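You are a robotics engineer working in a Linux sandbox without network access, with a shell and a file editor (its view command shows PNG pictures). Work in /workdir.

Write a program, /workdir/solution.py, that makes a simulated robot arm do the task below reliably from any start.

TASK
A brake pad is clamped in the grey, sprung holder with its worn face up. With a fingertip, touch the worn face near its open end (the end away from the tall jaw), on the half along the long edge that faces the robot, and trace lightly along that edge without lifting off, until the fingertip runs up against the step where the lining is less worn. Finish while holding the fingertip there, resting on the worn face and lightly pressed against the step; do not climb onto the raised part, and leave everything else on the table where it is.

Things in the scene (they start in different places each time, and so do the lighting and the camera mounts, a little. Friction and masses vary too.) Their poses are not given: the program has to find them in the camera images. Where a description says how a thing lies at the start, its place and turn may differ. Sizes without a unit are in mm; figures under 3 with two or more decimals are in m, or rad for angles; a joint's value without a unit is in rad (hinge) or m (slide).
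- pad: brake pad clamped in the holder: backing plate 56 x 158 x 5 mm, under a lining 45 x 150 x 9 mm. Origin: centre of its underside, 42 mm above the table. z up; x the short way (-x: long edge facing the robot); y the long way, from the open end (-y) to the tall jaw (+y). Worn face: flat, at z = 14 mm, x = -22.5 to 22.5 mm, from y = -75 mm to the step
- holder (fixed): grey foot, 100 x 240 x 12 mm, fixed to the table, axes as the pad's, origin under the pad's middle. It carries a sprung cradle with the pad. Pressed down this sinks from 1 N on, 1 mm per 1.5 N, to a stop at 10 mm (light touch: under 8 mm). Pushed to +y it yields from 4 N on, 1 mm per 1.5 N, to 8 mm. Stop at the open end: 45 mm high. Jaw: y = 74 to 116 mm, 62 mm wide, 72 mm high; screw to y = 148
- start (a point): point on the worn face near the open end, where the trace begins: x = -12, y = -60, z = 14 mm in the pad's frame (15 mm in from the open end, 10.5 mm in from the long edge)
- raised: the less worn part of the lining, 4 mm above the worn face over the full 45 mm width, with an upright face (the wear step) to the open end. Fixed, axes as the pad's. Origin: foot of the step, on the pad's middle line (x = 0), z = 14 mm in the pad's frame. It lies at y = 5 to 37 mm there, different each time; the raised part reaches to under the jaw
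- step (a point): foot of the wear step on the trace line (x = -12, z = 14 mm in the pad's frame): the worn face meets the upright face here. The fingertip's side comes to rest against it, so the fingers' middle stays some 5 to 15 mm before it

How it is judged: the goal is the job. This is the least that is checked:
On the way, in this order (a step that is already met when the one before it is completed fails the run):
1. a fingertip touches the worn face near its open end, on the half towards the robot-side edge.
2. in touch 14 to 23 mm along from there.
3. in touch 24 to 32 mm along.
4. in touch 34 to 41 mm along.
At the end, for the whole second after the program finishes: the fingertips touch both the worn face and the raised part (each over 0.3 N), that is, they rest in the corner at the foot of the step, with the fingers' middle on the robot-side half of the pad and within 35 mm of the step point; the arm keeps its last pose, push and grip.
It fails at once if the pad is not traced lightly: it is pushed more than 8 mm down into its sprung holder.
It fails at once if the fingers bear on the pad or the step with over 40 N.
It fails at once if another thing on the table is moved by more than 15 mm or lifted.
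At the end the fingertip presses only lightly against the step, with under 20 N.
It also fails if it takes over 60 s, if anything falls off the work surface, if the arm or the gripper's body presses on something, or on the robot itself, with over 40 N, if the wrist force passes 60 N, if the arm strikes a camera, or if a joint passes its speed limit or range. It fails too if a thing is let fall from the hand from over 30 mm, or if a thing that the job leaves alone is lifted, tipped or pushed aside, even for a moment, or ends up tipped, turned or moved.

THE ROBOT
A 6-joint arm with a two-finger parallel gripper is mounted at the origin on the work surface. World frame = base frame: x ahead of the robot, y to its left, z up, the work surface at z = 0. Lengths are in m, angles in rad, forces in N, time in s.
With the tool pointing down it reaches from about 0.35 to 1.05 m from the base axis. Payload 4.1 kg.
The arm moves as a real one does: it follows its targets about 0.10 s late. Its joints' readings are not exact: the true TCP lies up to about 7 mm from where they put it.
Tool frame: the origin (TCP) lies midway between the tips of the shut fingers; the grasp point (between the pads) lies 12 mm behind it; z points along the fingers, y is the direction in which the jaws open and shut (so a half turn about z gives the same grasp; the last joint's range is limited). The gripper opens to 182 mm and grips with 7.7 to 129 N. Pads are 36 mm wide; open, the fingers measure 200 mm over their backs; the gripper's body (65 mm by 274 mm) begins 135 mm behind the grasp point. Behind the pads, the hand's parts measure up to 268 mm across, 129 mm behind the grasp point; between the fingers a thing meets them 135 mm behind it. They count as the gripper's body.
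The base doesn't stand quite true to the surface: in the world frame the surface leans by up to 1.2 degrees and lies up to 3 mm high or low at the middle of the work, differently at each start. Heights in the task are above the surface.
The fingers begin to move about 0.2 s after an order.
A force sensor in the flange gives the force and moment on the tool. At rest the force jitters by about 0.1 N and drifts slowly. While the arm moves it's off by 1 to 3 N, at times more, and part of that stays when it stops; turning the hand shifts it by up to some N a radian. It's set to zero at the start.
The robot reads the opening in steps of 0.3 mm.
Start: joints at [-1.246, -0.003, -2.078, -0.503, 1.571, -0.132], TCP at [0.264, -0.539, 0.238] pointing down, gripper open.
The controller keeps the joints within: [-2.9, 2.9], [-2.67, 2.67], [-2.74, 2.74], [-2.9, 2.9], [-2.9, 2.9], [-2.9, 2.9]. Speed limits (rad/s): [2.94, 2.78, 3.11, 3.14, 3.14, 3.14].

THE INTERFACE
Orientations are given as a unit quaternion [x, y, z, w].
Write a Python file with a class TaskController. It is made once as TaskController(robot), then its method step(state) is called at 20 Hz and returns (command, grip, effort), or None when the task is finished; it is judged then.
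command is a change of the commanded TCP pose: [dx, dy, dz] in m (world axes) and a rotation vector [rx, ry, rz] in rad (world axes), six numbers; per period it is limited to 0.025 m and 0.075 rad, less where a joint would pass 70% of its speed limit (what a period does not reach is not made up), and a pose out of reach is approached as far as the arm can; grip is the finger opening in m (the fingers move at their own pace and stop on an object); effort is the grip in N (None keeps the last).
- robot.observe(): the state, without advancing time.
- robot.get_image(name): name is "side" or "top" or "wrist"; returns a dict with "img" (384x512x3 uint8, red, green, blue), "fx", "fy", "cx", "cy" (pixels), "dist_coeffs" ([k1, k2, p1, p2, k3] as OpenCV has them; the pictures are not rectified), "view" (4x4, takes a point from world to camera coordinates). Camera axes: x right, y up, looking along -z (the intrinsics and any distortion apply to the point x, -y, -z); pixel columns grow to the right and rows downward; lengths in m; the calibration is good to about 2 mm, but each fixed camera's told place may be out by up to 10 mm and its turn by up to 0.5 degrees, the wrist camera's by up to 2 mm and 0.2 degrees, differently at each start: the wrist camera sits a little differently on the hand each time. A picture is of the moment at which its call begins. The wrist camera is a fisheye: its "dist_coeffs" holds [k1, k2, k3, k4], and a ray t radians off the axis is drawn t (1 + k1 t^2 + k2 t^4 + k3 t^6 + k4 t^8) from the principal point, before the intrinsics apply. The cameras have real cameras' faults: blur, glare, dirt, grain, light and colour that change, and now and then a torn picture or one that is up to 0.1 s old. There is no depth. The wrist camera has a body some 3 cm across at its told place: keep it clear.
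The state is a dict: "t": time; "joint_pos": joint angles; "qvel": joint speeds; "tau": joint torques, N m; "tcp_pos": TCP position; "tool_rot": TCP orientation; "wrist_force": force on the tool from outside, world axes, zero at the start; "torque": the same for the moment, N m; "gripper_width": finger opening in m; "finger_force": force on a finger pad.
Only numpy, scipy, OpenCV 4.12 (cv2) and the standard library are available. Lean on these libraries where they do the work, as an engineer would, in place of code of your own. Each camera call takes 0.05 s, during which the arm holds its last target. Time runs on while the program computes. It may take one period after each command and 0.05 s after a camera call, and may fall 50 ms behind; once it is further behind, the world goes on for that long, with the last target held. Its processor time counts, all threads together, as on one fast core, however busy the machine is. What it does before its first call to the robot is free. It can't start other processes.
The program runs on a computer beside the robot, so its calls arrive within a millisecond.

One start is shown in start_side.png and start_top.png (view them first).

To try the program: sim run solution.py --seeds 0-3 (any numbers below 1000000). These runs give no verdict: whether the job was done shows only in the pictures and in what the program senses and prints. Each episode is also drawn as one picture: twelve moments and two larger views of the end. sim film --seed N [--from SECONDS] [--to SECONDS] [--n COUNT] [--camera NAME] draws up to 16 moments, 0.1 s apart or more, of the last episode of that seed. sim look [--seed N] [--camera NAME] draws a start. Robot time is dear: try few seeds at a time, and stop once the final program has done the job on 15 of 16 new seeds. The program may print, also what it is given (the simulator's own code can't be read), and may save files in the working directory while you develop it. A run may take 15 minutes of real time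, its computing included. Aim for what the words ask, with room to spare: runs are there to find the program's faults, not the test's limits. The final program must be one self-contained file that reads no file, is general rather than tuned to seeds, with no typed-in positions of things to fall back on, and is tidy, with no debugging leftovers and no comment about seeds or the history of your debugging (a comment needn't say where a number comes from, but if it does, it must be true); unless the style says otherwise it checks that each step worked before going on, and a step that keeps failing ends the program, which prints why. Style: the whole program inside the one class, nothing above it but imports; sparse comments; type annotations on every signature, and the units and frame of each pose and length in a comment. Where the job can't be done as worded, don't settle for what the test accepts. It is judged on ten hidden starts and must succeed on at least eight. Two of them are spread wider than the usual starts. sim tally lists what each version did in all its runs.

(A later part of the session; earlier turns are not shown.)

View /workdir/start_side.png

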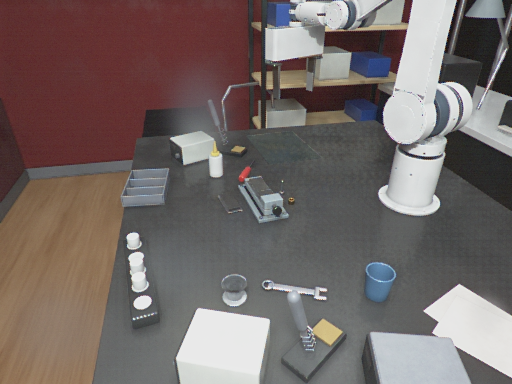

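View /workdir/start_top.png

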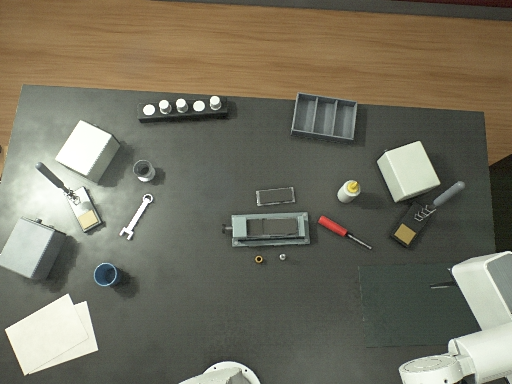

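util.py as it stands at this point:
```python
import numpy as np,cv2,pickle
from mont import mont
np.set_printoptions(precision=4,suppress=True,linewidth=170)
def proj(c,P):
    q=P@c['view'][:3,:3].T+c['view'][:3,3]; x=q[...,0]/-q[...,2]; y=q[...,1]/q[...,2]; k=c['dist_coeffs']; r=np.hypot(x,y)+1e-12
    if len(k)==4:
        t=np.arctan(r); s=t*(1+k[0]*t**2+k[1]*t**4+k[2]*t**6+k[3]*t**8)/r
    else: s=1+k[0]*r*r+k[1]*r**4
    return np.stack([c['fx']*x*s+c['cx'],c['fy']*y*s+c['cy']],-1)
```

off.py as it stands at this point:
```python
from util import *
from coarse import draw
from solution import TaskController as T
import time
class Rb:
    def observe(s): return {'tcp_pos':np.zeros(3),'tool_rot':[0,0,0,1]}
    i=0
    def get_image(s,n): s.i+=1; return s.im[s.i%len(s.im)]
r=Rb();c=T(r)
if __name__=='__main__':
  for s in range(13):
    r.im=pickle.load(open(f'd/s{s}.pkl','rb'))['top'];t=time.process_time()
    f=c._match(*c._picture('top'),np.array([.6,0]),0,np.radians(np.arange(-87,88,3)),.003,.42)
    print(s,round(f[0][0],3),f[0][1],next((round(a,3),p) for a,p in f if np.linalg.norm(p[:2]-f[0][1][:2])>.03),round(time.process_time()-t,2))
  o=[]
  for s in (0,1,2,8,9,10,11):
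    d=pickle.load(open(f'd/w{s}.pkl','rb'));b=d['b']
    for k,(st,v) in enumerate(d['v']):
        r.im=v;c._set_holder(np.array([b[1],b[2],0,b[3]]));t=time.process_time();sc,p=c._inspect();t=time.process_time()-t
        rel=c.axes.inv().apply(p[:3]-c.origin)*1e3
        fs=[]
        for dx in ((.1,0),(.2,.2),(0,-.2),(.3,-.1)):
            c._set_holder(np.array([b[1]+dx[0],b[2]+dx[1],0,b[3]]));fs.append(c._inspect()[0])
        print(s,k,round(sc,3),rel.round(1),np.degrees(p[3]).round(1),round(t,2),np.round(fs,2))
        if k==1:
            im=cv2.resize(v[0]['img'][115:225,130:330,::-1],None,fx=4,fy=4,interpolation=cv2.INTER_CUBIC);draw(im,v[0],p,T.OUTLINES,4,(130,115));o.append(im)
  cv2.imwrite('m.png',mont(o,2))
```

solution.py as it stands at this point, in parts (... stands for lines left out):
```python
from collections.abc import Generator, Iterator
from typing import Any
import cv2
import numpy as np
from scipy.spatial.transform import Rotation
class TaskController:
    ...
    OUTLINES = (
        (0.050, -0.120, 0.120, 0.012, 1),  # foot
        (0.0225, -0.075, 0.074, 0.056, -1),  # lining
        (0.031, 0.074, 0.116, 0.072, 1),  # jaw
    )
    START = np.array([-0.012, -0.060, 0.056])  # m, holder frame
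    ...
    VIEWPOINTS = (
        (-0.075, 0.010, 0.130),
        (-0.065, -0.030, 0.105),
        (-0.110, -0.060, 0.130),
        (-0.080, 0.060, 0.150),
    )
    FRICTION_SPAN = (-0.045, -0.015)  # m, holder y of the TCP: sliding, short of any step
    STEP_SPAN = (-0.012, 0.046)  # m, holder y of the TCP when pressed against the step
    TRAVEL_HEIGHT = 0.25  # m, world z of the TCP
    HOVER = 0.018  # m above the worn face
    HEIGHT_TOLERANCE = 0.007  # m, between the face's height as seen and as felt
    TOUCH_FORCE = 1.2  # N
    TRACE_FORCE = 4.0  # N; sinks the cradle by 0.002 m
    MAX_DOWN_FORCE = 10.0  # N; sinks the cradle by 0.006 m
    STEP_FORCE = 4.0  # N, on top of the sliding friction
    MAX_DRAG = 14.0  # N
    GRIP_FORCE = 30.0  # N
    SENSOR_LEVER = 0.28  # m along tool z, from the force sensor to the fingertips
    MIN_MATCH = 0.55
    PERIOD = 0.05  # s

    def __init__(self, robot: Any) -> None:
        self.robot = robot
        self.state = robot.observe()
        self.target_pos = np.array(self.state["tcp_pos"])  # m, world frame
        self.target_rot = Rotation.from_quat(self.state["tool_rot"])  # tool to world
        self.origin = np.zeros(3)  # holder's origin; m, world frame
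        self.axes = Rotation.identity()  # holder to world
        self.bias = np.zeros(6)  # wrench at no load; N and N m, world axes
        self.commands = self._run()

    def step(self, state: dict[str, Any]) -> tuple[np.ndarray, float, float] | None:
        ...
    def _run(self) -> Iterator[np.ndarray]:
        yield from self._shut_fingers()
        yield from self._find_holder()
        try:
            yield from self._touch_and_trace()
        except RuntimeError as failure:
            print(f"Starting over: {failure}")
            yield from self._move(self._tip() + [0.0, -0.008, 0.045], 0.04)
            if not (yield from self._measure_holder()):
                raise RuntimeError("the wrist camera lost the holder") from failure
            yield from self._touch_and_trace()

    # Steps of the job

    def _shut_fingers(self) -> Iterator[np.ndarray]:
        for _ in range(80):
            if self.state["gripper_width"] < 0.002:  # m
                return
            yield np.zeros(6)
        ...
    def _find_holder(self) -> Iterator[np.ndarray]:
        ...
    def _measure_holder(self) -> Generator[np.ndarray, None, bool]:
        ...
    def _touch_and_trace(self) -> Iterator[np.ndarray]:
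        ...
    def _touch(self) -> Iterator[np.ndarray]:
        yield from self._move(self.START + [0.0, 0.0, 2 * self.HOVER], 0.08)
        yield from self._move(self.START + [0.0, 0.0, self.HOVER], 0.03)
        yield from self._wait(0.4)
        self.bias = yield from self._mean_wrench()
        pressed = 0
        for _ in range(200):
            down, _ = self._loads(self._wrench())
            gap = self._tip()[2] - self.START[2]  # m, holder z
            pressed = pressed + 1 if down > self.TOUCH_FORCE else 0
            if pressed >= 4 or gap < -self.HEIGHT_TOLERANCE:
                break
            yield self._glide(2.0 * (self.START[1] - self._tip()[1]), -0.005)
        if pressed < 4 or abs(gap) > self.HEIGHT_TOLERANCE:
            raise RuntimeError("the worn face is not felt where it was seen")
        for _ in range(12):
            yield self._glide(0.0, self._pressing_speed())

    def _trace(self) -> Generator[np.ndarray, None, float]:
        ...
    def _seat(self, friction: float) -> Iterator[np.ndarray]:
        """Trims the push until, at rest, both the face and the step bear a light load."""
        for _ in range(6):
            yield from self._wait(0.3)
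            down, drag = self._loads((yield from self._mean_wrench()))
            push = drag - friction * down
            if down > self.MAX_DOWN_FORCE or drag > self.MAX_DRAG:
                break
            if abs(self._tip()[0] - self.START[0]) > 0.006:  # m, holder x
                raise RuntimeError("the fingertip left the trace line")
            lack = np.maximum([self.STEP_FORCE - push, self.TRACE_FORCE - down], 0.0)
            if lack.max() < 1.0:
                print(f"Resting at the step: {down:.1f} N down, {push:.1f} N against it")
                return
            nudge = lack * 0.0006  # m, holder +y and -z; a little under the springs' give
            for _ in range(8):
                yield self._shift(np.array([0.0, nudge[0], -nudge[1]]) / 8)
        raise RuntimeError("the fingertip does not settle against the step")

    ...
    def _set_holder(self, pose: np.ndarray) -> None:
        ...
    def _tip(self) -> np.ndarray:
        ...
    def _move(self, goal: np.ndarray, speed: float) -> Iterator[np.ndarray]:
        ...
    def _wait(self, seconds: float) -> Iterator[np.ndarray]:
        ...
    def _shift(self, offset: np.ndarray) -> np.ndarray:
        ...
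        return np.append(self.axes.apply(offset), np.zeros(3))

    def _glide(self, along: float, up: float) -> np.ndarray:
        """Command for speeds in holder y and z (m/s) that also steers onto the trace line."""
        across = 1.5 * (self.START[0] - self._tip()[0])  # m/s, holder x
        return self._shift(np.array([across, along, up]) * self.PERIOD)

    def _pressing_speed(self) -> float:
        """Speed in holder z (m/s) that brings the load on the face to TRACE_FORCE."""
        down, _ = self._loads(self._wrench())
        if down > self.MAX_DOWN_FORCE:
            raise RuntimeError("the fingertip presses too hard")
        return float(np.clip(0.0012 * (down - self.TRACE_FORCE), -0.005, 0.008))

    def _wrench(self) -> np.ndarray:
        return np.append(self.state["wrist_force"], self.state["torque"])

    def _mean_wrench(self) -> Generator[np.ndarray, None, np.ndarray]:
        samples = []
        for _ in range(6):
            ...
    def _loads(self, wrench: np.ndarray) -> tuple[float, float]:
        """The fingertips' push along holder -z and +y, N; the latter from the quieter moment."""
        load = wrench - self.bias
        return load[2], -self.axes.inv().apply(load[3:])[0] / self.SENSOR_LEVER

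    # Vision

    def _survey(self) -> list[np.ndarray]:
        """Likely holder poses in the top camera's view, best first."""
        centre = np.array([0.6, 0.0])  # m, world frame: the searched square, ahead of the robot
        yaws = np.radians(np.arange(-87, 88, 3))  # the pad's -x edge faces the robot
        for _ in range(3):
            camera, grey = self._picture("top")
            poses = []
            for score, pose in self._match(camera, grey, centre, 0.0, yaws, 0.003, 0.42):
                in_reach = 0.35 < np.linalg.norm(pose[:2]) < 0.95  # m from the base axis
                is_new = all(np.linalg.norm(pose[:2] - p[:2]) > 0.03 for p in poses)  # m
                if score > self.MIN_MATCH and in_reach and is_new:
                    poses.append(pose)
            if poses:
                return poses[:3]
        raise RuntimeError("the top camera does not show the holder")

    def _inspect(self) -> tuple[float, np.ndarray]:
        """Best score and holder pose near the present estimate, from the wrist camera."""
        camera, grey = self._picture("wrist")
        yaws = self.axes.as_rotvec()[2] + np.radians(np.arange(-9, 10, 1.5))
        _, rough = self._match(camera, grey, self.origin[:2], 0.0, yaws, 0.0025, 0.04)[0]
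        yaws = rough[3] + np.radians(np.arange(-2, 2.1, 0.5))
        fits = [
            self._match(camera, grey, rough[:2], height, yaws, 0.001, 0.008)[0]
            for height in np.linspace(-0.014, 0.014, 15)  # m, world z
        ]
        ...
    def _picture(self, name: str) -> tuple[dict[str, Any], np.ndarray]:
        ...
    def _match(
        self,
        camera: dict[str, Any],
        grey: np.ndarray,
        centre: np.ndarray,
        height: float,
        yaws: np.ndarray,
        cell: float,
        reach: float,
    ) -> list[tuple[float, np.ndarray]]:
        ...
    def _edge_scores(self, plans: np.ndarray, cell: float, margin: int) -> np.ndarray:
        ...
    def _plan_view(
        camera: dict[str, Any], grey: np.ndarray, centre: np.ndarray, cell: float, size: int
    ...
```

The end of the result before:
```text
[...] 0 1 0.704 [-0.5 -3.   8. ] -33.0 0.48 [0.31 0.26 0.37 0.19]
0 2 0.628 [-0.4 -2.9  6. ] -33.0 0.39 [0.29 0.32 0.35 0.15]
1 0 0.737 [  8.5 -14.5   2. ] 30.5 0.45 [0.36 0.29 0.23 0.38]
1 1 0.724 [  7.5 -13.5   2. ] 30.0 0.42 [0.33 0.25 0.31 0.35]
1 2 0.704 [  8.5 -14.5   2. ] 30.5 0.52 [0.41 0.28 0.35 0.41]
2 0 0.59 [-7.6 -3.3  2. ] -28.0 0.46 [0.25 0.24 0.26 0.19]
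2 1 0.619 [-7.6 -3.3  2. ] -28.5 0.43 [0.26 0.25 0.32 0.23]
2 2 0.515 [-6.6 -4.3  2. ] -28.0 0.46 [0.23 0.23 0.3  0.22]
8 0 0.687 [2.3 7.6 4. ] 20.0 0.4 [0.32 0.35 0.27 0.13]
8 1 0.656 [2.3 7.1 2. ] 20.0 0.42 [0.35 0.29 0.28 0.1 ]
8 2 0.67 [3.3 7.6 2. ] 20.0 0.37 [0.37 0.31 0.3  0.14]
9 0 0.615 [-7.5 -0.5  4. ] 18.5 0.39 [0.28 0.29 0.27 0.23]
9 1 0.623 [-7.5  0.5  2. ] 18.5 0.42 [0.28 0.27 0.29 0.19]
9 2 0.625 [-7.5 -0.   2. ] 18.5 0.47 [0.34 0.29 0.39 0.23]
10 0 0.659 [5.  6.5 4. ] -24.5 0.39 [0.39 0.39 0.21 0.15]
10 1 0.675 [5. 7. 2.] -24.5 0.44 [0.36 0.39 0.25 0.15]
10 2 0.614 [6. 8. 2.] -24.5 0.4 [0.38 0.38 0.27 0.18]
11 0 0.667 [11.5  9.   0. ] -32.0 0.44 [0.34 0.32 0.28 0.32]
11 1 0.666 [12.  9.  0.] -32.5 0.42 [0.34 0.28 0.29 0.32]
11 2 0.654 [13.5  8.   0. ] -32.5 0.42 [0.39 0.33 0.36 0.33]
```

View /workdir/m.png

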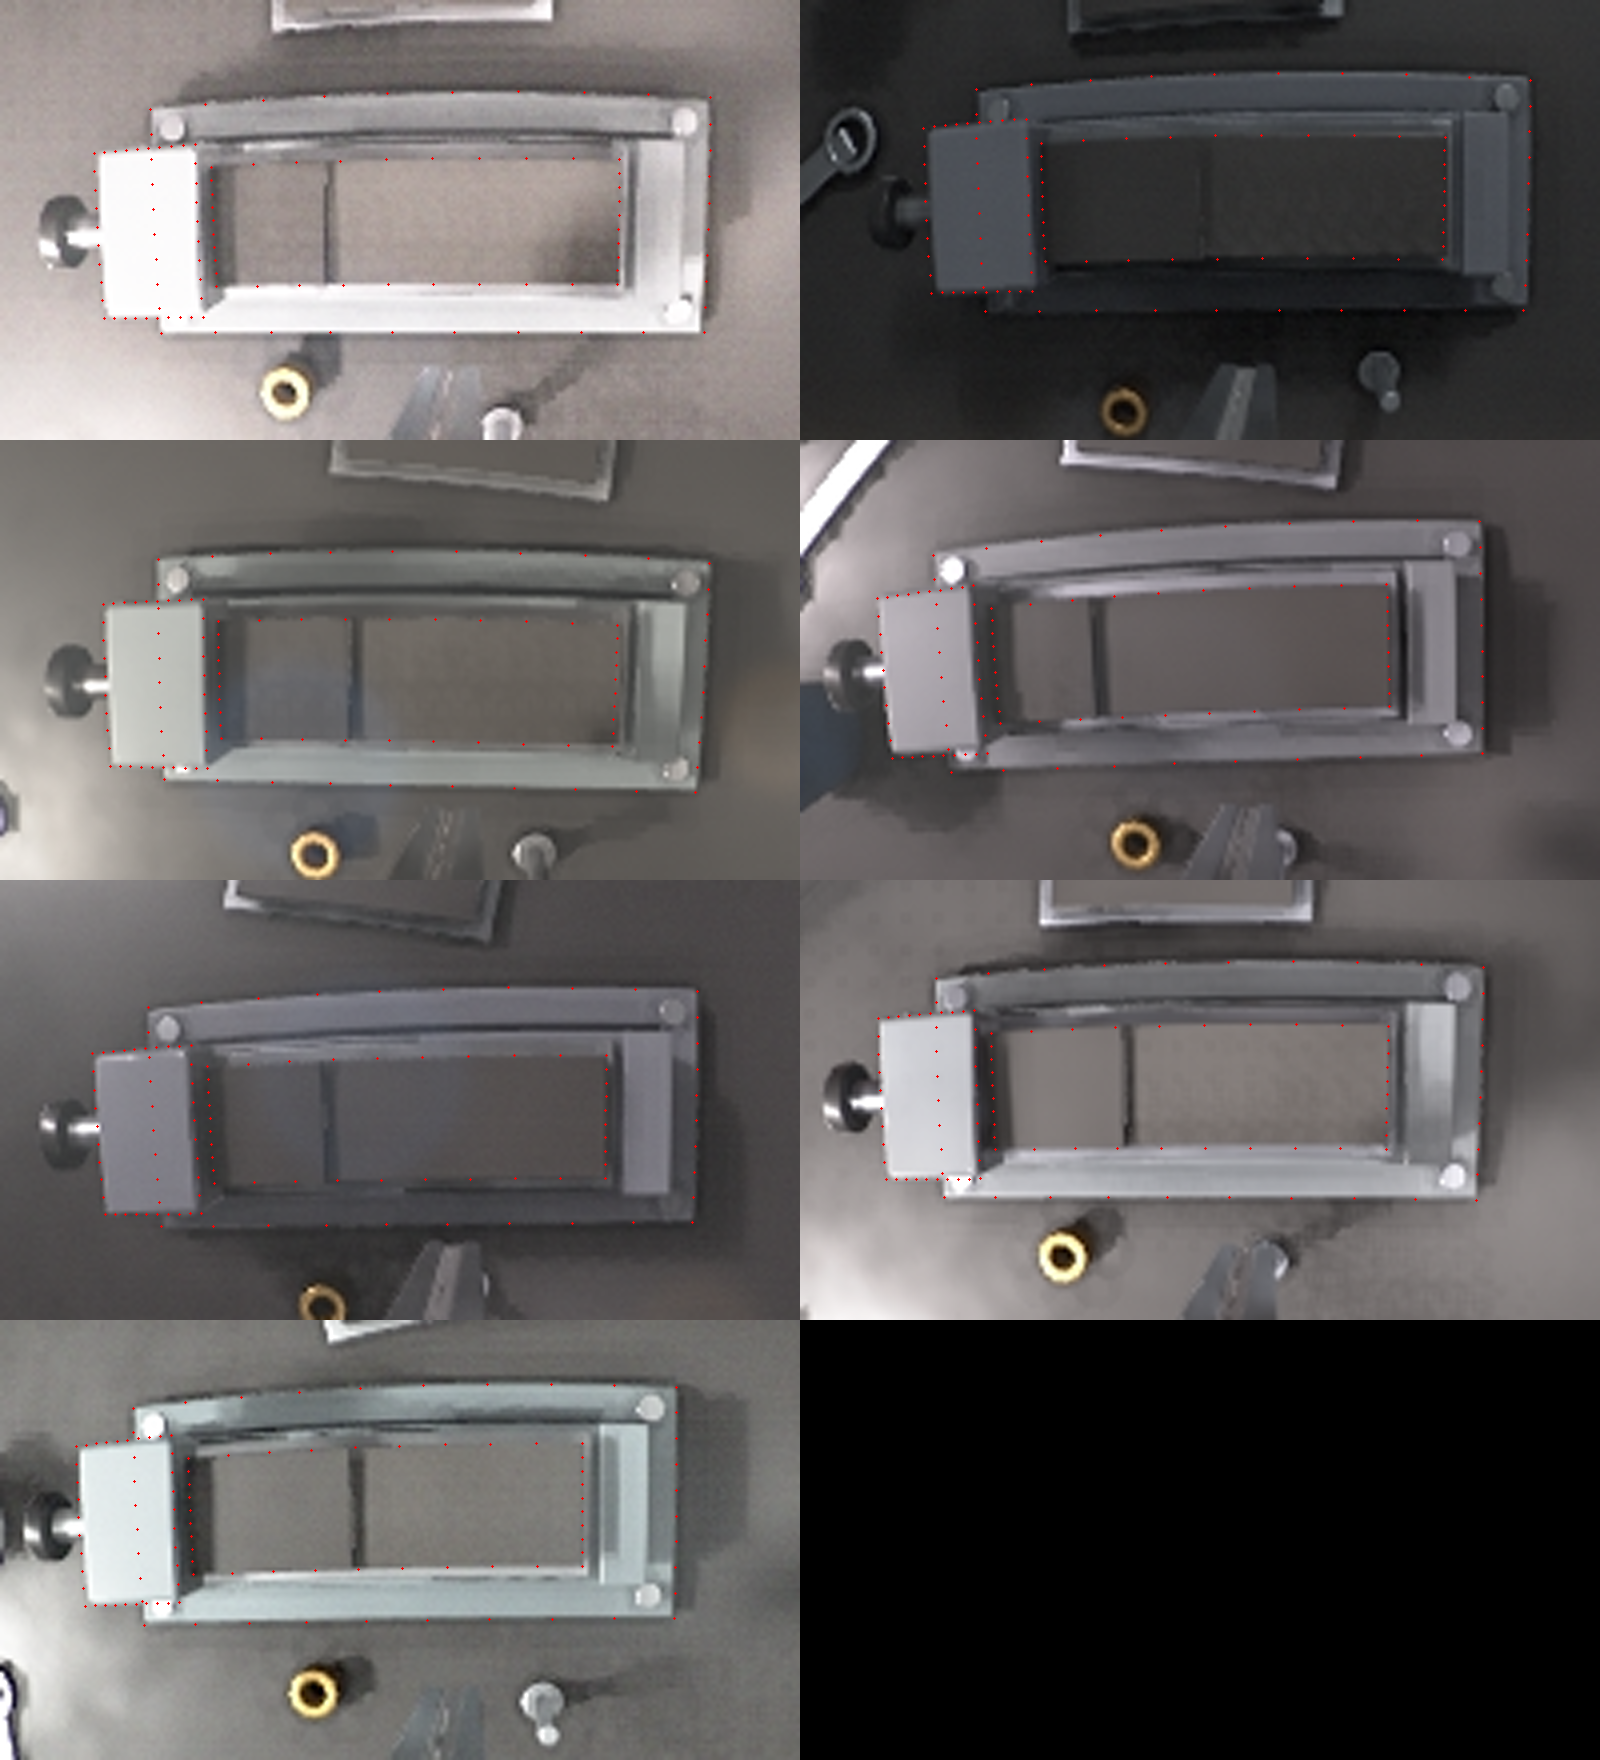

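```bash
cd /workdir; cat > off2.py <<'E'
from off import *
T.MIN_MATCH=.4
for s in range(13):
    d=pickle.load(open(f'd/s{s}.pkl','rb'));r.im=d['top'];ps=c._survey();top=c._picture('top');r.im=d['side'];side=c._picture('side')
    print(s,[[round(c._match(*v,p[:2],0,p[3]+np.radians([-3,0,3]),.003,.03)[0][0],2) for v in (top,side)] for p in ps])
E
python3 off2.py
sed -i 's/MIN_MATCH = 0.55/MIN_MATCH = 0.45/' solution.py
cat > tail.py <<'E'

import pickle
Base=TaskController
class TaskController(Base):
    def step(s,st):
        if not hasattr(s,'log'): s.log=[];s.fits=[]
        c=Base.step(s,st)
        g=s.commands;n=[]
        while g is not None: n.append(g.__name__);g=g.gi_yieldfrom
        s.log.append((n,st['t'],s._tip(),s._loads(s._wrench()),s.axes.inv().apply(st['wrist_force']-s.bias[:3]),st['finger_force']))
        if c is None:
            v=[s.robot.get_image('wrist') for _ in range(5)];t=s.robot.get_image('top')
            for _ in range(14): s.robot.get_image('side')
            s.state=s.robot.observe()
            k=int(abs(t['view'][0][3])*1e7)%100000
            print('id',k,'1 s later',np.round(s._loads(s._wrench()),1),round(s.state['finger_force']*2,1),'fits',[round(f[0],2) for f in s.fits],np.round(s.origin,3),round(s.axes.as_rotvec()[2],2))
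            pickle.dump(dict(log=s.log,v=v,pose=np.append(s.origin,s.axes.as_rotvec()[2]),st=s.state),open(f'/workdir/d/r_{k}.pkl','wb'))
        return c
    def _inspect(s):
        f=Base._inspect(s);s.fits.append(f);return f
E
cat solution.py tail.py > dev.py; sim run dev.py --seeds 0-3
cat > ana.py <<'E'
from off import *
import glob,os,sys
fs=sorted(glob.glob('d/r_*'),key=os.path.getmtime)[-int(sys.argv[1]):];o=[]
for f in fs:
    d=pickle.load(open(f,'rb'));L=[l for l in d['log'] if ('_touch_and_trace' in l[0] and '_move' not in l[0])][16:]
    if not L: print(f,'no touch');continue
    t=np.array([l[1] for l in L]);P=np.array([l[2] for l in L])*1e3;F=np.array([l[3] for l in L]);ff=np.array([l[5] for l in L])*2;tr=np.array(['_trace' in l[0] for l in L])
    r.im=d['v'];c._set_holder(d['pose']);sc,p=c._inspect();c._set_holder(p);c.state=d['st'];tip=c._tip()*1e3
    cam,g=c._picture('wrist');ys=np.arange(0,50,.5);X,Y=np.meshgrid(np.arange(8,20),ys);W=c.axes.apply(np.c_[X.ravel(),Y.ravel(),0*X.ravel()+56]/1e3)+c.origin
    pr=cv2.remap(g,proj(cam,W).reshape(*X.shape,2).astype('f4'),None,1).mean(1);sy=ys[8:-8][(2*pr[8:-8]-pr[:-16]-pr[16:]).argmin()]
    i=np.argmax(ff>.5)
    print(f[4:-4],'touch',P[i].round(1),'x',P[tr,0].min().round(1),P[tr,0].max().round(1),'down',F[tr,0].min().round(1),F[:,0].max().round(1),'ffmin',ff[tr].min().round(1),'sink',(P[i,2]-P[:,2].min()).round(1),'end',P[-1].round(1),'seen',tip.round(1),'step',sy,'F',F[-1].round(1),ff[-1].round(1))
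    im=np.full((330,800,3),255,'u1')
    for v in range(-4,13,2): y=int(240-v*18);cv2.line(im,(0,y),(800,y),(200,)*3 if v else (0,0,0));cv2.putText(im,str(v),(0,y),0,.4,(0,0,0))
    for v,col in((F[:,0],(255,0,0)),(F[:,1],(0,0,255)),(ff,(0,160,0)),(P[:,0]+12,(200,0,200)),(P[:,2]-P[i,2],(0,160,220))):
        cv2.polylines(im,[np.c_[(t-t[0])/(t[-1]-t[0])*799,240-v*18].astype('i4')],False,col)
    cv2.putText(im,f[4:-4],(30,15),0,.5,(0,0,0))
    w=cv2.resize(np.median([v['img'] for v in d['v']],0)[175:241,205:295,::-1],None,fx=5,fy=5,interpolation=cv2.INTER_CUBIC);w=np.clip(w*120/w.mean(),0,255).astype('u1')
    o.append(np.hstack([im,w]))
m=mont(o,1 if len(o)<5 else 2)
cv2.imwrite('m.png',m if len(o)<5 else cv2.resize(m,None,fx=.75,fy=.75,interpolation=cv2.INTER_AREA))
E
python3 ana.py 4
```

View /workdir/m.png

```text
0 [[0.74, 0.66], [0.6, 0.42], [0.6, 0.52]]
1 [[0.8, 0.64], [0.59, 0.38], [0.59, 0.48]]
2 [[0.76, 0.69], [0.64, 0.47], [0.64, 0.48]]
3 [[0.77, 0.59], [0.6, 0.42], [0.61, 0.35]]
4 [[0.78, 0.66], [0.66, 0.46], [0.62, 0.41]]
5 [[0.73, 0.67], [0.64, 0.44], [0.54, 0.46]]
6 [[0.76, 0.68], [0.67, 0.46], [0.64, 0.45]]
7 [[0.79, 0.67], [0.61, 0.46], [0.61, 0.44]]
8 [[0.8, 0.59], [0.62, 0.45], [0.61, 0.47]]
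9 [[0.8, 0.59], [0.57, 0.39], [0.58, 0.47]]
10 [[0.75, 0.58], [0.66, 0.38], [0.63, 0.43]]
11 [[0.59, 0.69], [0.49, 0.39], [0.48, 0.46]]
12 [[0.78, 0.66], [0.68, 0.43], [0.63, 0.41]]
seed 0: ran (28.0 s, 1.15 s of it while the program computed)
  peaks (forces smoothed over 0.04 s; joint_speed as a share of its limit): {'wrist_N': 9.15, 'joint_speed': 0.28}
  printed:
    Resting at the step: 4.0 N down, 4.3 N against it
    id 36820 1 s later [4. 8.] 8.6 fits [0.72, 0.67] [ 0.54  -0.027  0.007] -0.58
seed 1: ran (28.57 s, 0.97 s of it while the program computed)
  peaks (forces smoothed over 0.04 s; joint_speed as a share of its limit): {'wrist_N': 10.42, 'joint_speed': 0.28}
  printed:
    Resting at the step: 3.8 N down, 4.0 N against it
    id 29529 1 s later [3.7 8.3] 8.3 fits [0.73, 0.72] [0.645 0.115 0.003] 0.53
seed 2: ran (27.29 s, 1.09 s of it while the program computed)
  peaks (forces smoothed over 0.04 s; joint_speed as a share of its limit): {'wrist_N': 9.36, 'joint_speed': 0.29}
  printed:
    Resting at the step: 4.1 N down, 4.5 N against it
    id 78212 1 s later [4.  8.4] 8.8 fits [0.63, 0.57] [0.517 0.056 0.003] -0.49
seed 3: ran (26.3 s, 1.0 s of it while the program computed)
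  peaks (forces smoothed over 0.04 s; joint_speed as a share of its limit): {'wrist_N': 7.91, 'joint_speed': 0.3}
  printed:
    Resting at the step: 3.5 N down, 4.2 N against it
    id 27546 1 s later [3.5 7.1] 7.1 fits [0.69, 0.68] [0.446 0.028 0.   ] 0.1
seed 0 drawn, picture: /workdir/pics/film_24_0.png
seed 1 drawn, picture: /workdir/pics/film_24_1.png
seed 2 drawn, picture: /workdir/pics/film_24_2.png
seed 3 drawn, picture: /workdir/pics/film_24_3.png
4 run
29529 touch [-12.7 -61.3  54.4] x -12.4 -11.1 down 0.4 6.6 ffmin 1.2 sink 4.2 end [-12.    7.8  52.6] seen [-13.    8.3  53.6] step 16.0 F [3.8 8.3] 8.3
78212 touch [-12.4 -58.9  55.9] x -12.9 -11.0 down 2.5 5.2 ffmin 3.2 sink 2.5 end [-12.1  17.5  54.9] seen [-13.1  17.   53.9] step 23.0 F [4.  8.4] 8.7
36820 touch [-12.6 -58.8  54.4] x -12.2 -10.6 down 0.9 5.6 ffmin 2.9 sink 3.0 end [-12.1  24.1  52.9] seen [-12.6  23.6  53.9] step 30.0 F [4.  7.9] 8.6
27546 touch [-11.8 -59.4  55. ] x -12.8 -10.6 down 2.3 5.3 ffmin 1.9 sink 2.3 end [-12.    0.3  53.6] seen [-13.   -0.8  53.6] step 5.5 F [3.7 7.1] 7.2
```

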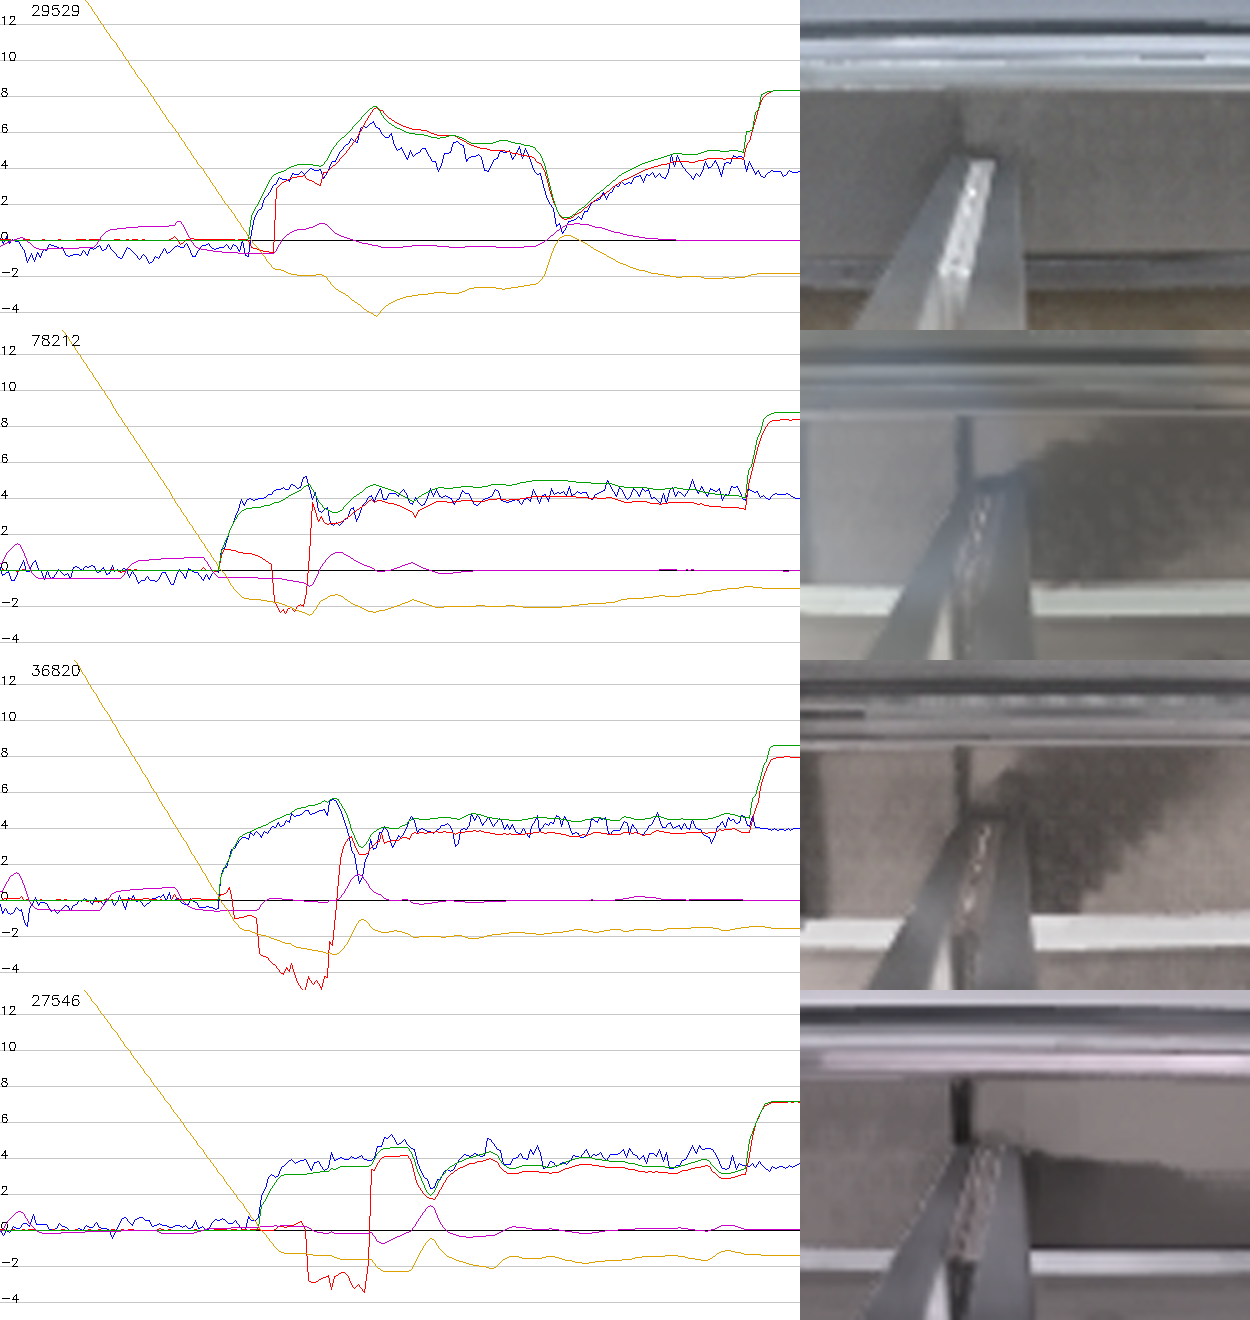

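```bash
cd /workdir; cat > ed.py <<'E'
s=open('solution.py').read()
def rep(a,b):
    global s
    assert s.count(a)==1,a
    s=s.replace(a,b)
def span(a,b,new):
    global s
    i=s.index(a);j=s.index(b,i);s=s[:i]+new+s[j:]
rep("""    TRACE_FORCE = 4.0  # N; sinks the cradle by 0.002 m
    MAX_DOWN_FORCE = 10.0  # N; sinks the cradle by 0.006 m
""","""    TRACE_FORCE = 5.0  # N; sinks the cradle by 0.0027 m
    MAX_DOWN_FORCE = 11.0  # N; sinks the cradle by 0.0067 m
    SPRING_RATE = 1500.0  # N/m, of the cradle
    STEERING_GAIN = 3.5  # 1/s; works off the errors that sticking joints cause
""")
rep("MAX_DRAG = 14.0","MAX_DRAG = 15.0")
rep("""        self.commands =""","""        self.face_height = self.START[2]  # of the unloaded worn face; m, holder z
        self.commands =""")
span("        try:\n            yield from self._touch_and_trace()","    # Steps of the job",'''        for attempt in range(2):
            if attempt and not (yield from self._measure_holder()):
                raise RuntimeError("the wrist camera lost the holder")
            try:
                yield from self._touch_and_trace()
                return
            except RuntimeError as failure:
                print(f"Backing off: {failure}")
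                retreat = np.array([0.0, -0.008, 0.045])  # m, holder axes
                yield from self._move(self._tip() + retreat, 0.04)
        raise RuntimeError("the trace failed twice")

''')
rep("""        for _ in range(12):
            yield self._glide(0.0""","""        self.face_height = self._felt_height()
        for _ in range(12):
            yield self._glide(0.0""")
rep("lack * 0.0006  # m, holder +y and -z; a little under the springs' give","lack / self.SPRING_RATE  # m, holder +y and -z")
rep("across = 1.5 *","across = self.STEERING_GAIN *")
span("    def _pressing_speed","    def _wrench",'''    def _felt_height(self) -> float:
        """Where the worn face would lie without the present load; m, holder z."""
        down, _ = self._loads(self._wrench())
        if down > self.MAX_DOWN_FORCE:
            raise RuntimeError("the fingertip presses too hard")
        return self._tip()[2] + self._sink(down)

    def _sink(self, force: float) -> float:
        """How far the cradle sinks (m, holder -z) under a force (N) above its 1 N preload."""
        return (force - 1.0) / self.SPRING_RATE

    def _pressing_speed(self) -> float:
        """Tracks the face's height; returns the speed (m/s, holder z) that holds TRACE_FORCE."""
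        self.face_height += 0.04 * (self._felt_height() - self.face_height)
        error = self.face_height - self._sink(self.TRACE_FORCE) - self._tip()[2]  # m, holder z
        return float(np.clip(self.STEERING_GAIN * error, -0.008, 0.008))

''')
span("    def _survey","    def _inspect",'''    def _survey(self) -> list[np.ndarray]:
        """Likely holder poses from the top camera, ranked with the side camera's help."""
        centre = np.array([0.6, 0.0])  # m, world frame: the searched square, ahead of the robot
        yaws = np.radians(np.arange(-87, 88, 3))  # the pad's -x edge faces the robot
        for _ in range(3):
            top, side = self._picture("top"), self._picture("side")
            fits = []
            for score, pose in self._match(*top, centre, 0.0, yaws, 0.003, 0.42):
                in_reach = 0.3 < np.linalg.norm(pose[:2]) < 1.0  # m from the base axis
                is_new = all(np.linalg.norm(pose[:2] - p[:2]) > 0.03 for _, p in fits)  # m
                if in_reach and is_new:
                    near_yaws = pose[3] + np.radians([-3, 0, 3])
                    support, _ = self._match(*side, pose[:2], 0.0, near_yaws, 0.003, 0.03)[0]
                    fits.append(((score + support) / 2, pose))
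            fits.sort(key=lambda fit: -fit[0])
            poses = [pose for score, pose in fits[:3] if score > self.MIN_MATCH]
            if poses:
                return poses
        raise RuntimeError("the fixed cameras do not show the holder")

''')
open('solution.py','w').write(s)
E
python3 ed.py; python3 -c "
from off import *
for s in range(13):
    d=pickle.load(open(f'd/s{s}.pkl','rb'));r.get_image=lambda n:d[n][np.random.randint(4)];t=time.process_time();print(s,c._survey()[0],round(time.process_time()-t,2))
"; cat solution.py tail.py > dev.py; sim run dev.py --seeds 1,8,10,11; python3 ana.py 4
```

View /workdir/m.png

```text
0 [ 0.5429 -0.0273  0.     -0.576 ] 0.68
1 [0.6314 0.1255 0.     0.5236] 0.69
2 [ 0.528   0.0569  0.     -0.4712] 0.73
3 [0.4438 0.0228 0.     0.1047] 0.73
4 [ 0.5333  0.0475  0.     -0.4712] 0.74
5 [ 0.6343  0.0467  0.     -0.2618] 0.71
6 [ 0.5128  0.0604  0.     -0.1047] 0.75
7 [ 0.4869  0.021   0.     -0.3142] 0.71
8 [0.4323 0.2024 0.     0.3665] 0.74
9 [ 0.5781 -0.0103  0.      0.3142] 0.66
10 [ 0.6856  0.0079  0.     -0.4189] 0.61
11 [ 0.4948  0.0969  0.     -0.576 ] 0.59
12 [ 0.551   0.0744  0.     -0.4189] 0.56
seed 1: ran (28.82 s, 1.02 s of it while the program computed)
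  peaks (forces smoothed over 0.04 s; joint_speed as a share of its limit): {'wrist_N': 10.18, 'joint_speed': 0.28}
  printed:
    Resting at the step: 4.9 N down, 3.6 N against it
    id 29529 1 s later [4.8 8.6] 8.9 fits [0.73, 0.72] [0.645 0.115 0.003] 0.53
seed 8: ran (46.72 s, 1.67 s of it while the program computed)
  peaks (forces smoothed over 0.04 s; joint_speed as a share of its limit): {'wrist_N': 9.88, 'joint_speed': 0.36}
  printed:
    Backing off: the fingertip lost the worn face
    Resting at the step: 5.5 N down, 3.8 N against it
    id 46757 1 s later [5.3 8.2] 9.3 fits [0.68, 0.64, 0.7, 0.66] [0.432 0.21  0.004] 0.34
seed 10: ran (27.87 s, 1.07 s of it while the program computed)
  peaks (forces smoothed over 0.04 s; joint_speed as a share of its limit): {'wrist_N': 10.43, 'joint_speed': 0.27}
  printed:
    Resting at the step: 5.5 N down, 3.7 N against it
    id 35161 1 s later [5.4 7.8] 8.7 fits [0.68, 0.65] [0.691 0.011 0.003] -0.42
seed 11: ran (38.85 s, 1.65 s of it while the program computed)
  peaks (forces smoothed over 0.04 s; joint_speed as a share of its limit): {'wrist_N': 9.95, 'joint_speed': 0.31}
  printed:
    Backing off: the fingertip lost the worn face
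    Resting at the step: 5.1 N down, 3.8 N against it
    id 62569 1 s later [5.1 7.9] 8.8 fits [0.7, 0.63, 0.68, 0.64] [ 0.51   0.101 -0.002] -0.57
seed 1 drawn, picture: /workdir/pics/film_28_1.png
seed 8 drawn, picture: /workdir/pics/film_28_8.png
seed 10 drawn, picture: /workdir/pics/film_28_10.png
seed 11 drawn, picture: /workdir/pics/film_28_11.png
4 run
29529 touch [-12.1 -58.5  53.5] x -12.9 -10.4 down 2.5 6.9 ffmin 3.4 sink 2.9 end [-12.    8.   51.9] seen [-13.6   7.4  52.9] step 15.5 F [4.7 8.6] 8.9
35161 touch [-14.8 -60.3  56.6] x -14.6 -8.4 down 2.1 8.4 ffmin 2.6 sink 4.7 end [-12.   13.2  53.9] seen [-12.   13.7  54.9] step 22.0 F [5.5 7.8] 8.7
62569 touch [-15.9 -60.6  56.5] x -15.6 -8.0 down -1.0 8.2 ffmin 0.0 sink 4.4 end [-12.    3.   54.6] seen [-13.    5.   54.6] step 10.5 F [5.1 7.9] 8.8
46757 touch [-11.5 -60.9  55.5] x -14.5 -7.3 down -0.9 7.8 ffmin 0.0 sink 4.4 end [-12.   26.7  52.6] seen [-13.2  25.1  50.6] step 31.5 F [5.6 8.2] 9.3
```

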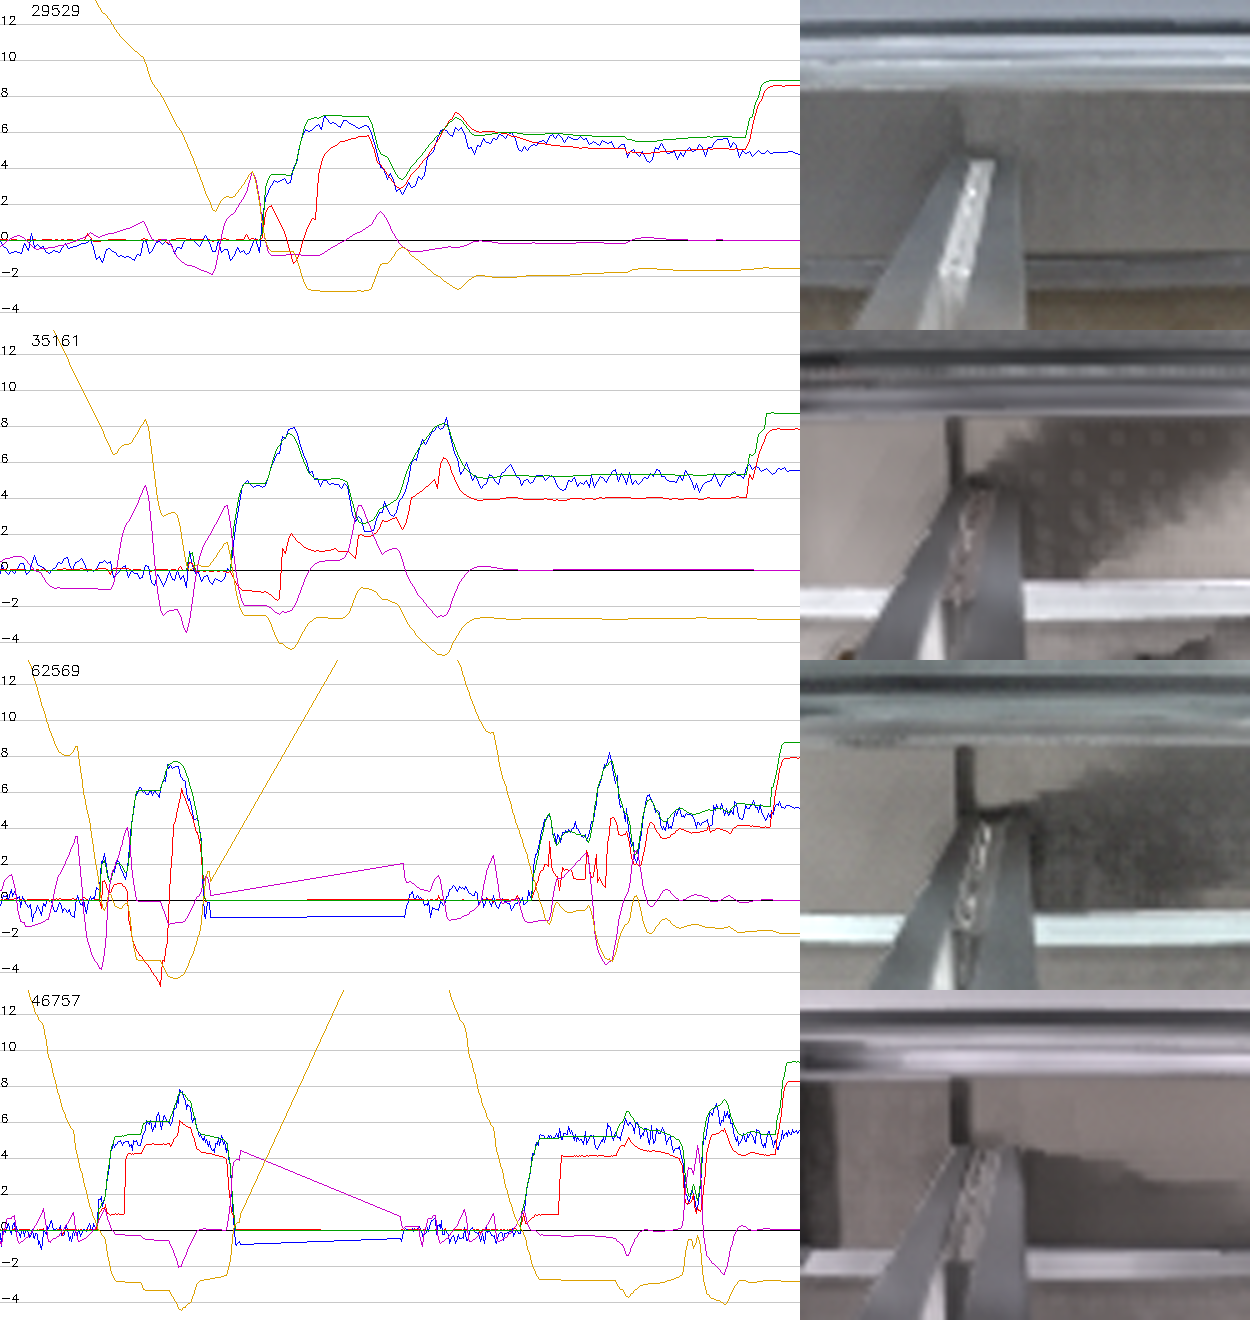

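```bash
cd /workdir; cat > jn.py <<'E'
from util import *
from scipy.spatial.transform import Rotation as R
Ds={s:pickle.load(open(f'd/w{s}.pkl','rb')) for s in (0,1,2,8,9,10,11)}
S=[l[2] for d in Ds.values() for l in d['log']]
Q=np.array([s['joint_pos'] for s in S]);P=np.array([s['tcp_pos'] for s in S]);Z=R.from_quat([s['tool_rot'] for s in S]).apply([0,0,1])
rad=np.c_[np.cos(Q[:,0]),np.sin(Q[:,0])]
pitch=(Z[:,:2]*rad).sum(1);print('pitch',np.linalg.lstsq(np.c_[Q[:,1:4],np.ones(len(Q))],pitch,rcond=None)[:2])
for sg in (1,-1):
  A=np.c_[np.ones(len(Q)),np.sin(Q[:,1]),np.cos(Q[:,1]),np.sin(Q[:,2]+sg*Q[:,1]),np.cos(Q[:,2]+sg*Q[:,1]),pitch]
  c,res=np.linalg.lstsq(A,np.c_[(P[:,:2]*rad).sum(1),P[:,2]],rcond=None)[:2];print(sg,c.T,np.sqrt(res/len(Q))*1e3)
  if sg==1 or res.sum()<best[0]: best=(res.sum(),sg,c)
_,sg,c=best
from scipy.optimize import fsolve
fk=lambda q:np.array([1,np.sin(q[0]),np.cos(q[0]),np.sin(q[1]+sg*q[0]),np.cos(q[1]+sg*q[0]),0])@c
o=[]
for s in (0,1,2):
  L=[l for l in Ds[s]['log'] if l[0] in('w','down','slide')];t=np.array([l[2]['t'] for l in L]);q=np.array([l[2]['joint_pos'] for l in L]);tau=np.array([l[2]['tau'] for l in L])
  qt=np.array([np.r_[np.arctan2(l[1][1],l[1][0]),fsolve(lambda x:fk(x)-[np.hypot(*l[1][:2]),l[1][2]],l[2]['joint_pos'][1:3])] for l in L])
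  k=np.linalg.lstsq(np.c_[Q[:,1:4],np.ones(len(Q))],pitch,rcond=None)[0];qt=np.c_[qt,-(k[3]+qt[:,1:3]@k[:2])/k[2]]
  for j in range(4):
    im=np.full((400,480,3),255,'u1');cv2.line(im,(0,200),(480,200),(0,0,0));cv2.rectangle(im,(0,0),(479,399),0)
    for v in(100,300):cv2.line(im,(0,v),(480,v),(200,200,200))
    m=qt[:,j].mean();sc=170/abs(qt[:,j]-m).max()
    for v,col in(((qt[:,j]-m)*sc,(0,160,0)),((q[:,j]-m)*sc,(255,0,0)),((q[:,j]-qt[:,j])*2e4,(0,0,255)),((tau[:,j]-tau[:,j].mean())*8,(0,200,255))):
      cv2.polylines(im,[np.c_[(t-t[0])*45,200-v].astype('i4')],False,col)
    cv2.putText(im,f's{s} j{j+1} range {np.ptp(qt[:,j])*1e3:.0f} mrad; grid 5 mrad err',(5,15),0,.5,0);o.append(im)
cv2.imwrite('m.png',mont(o,4))
E
python3 jn.py
```

View /workdir/m.png

```text
pitch (array([-1.    ,  1.    , -1.    ,  1.5708]), array([0.]))
1 [[ 0.3243 -0.1487  0.3336 -0.1178  0.3158  0.5379]
 [-0.1602 -0.5995  0.2103 -0.2881  0.1476  0.1408]] [4.4958 3.4043]
-1 [[ 0.2227  0.4483  0.     -0.4265  0.      0.3147]
 [-0.0039 -0.      0.4483  0.      0.4265  0.224 ]] [0.0018 0.0027]
```

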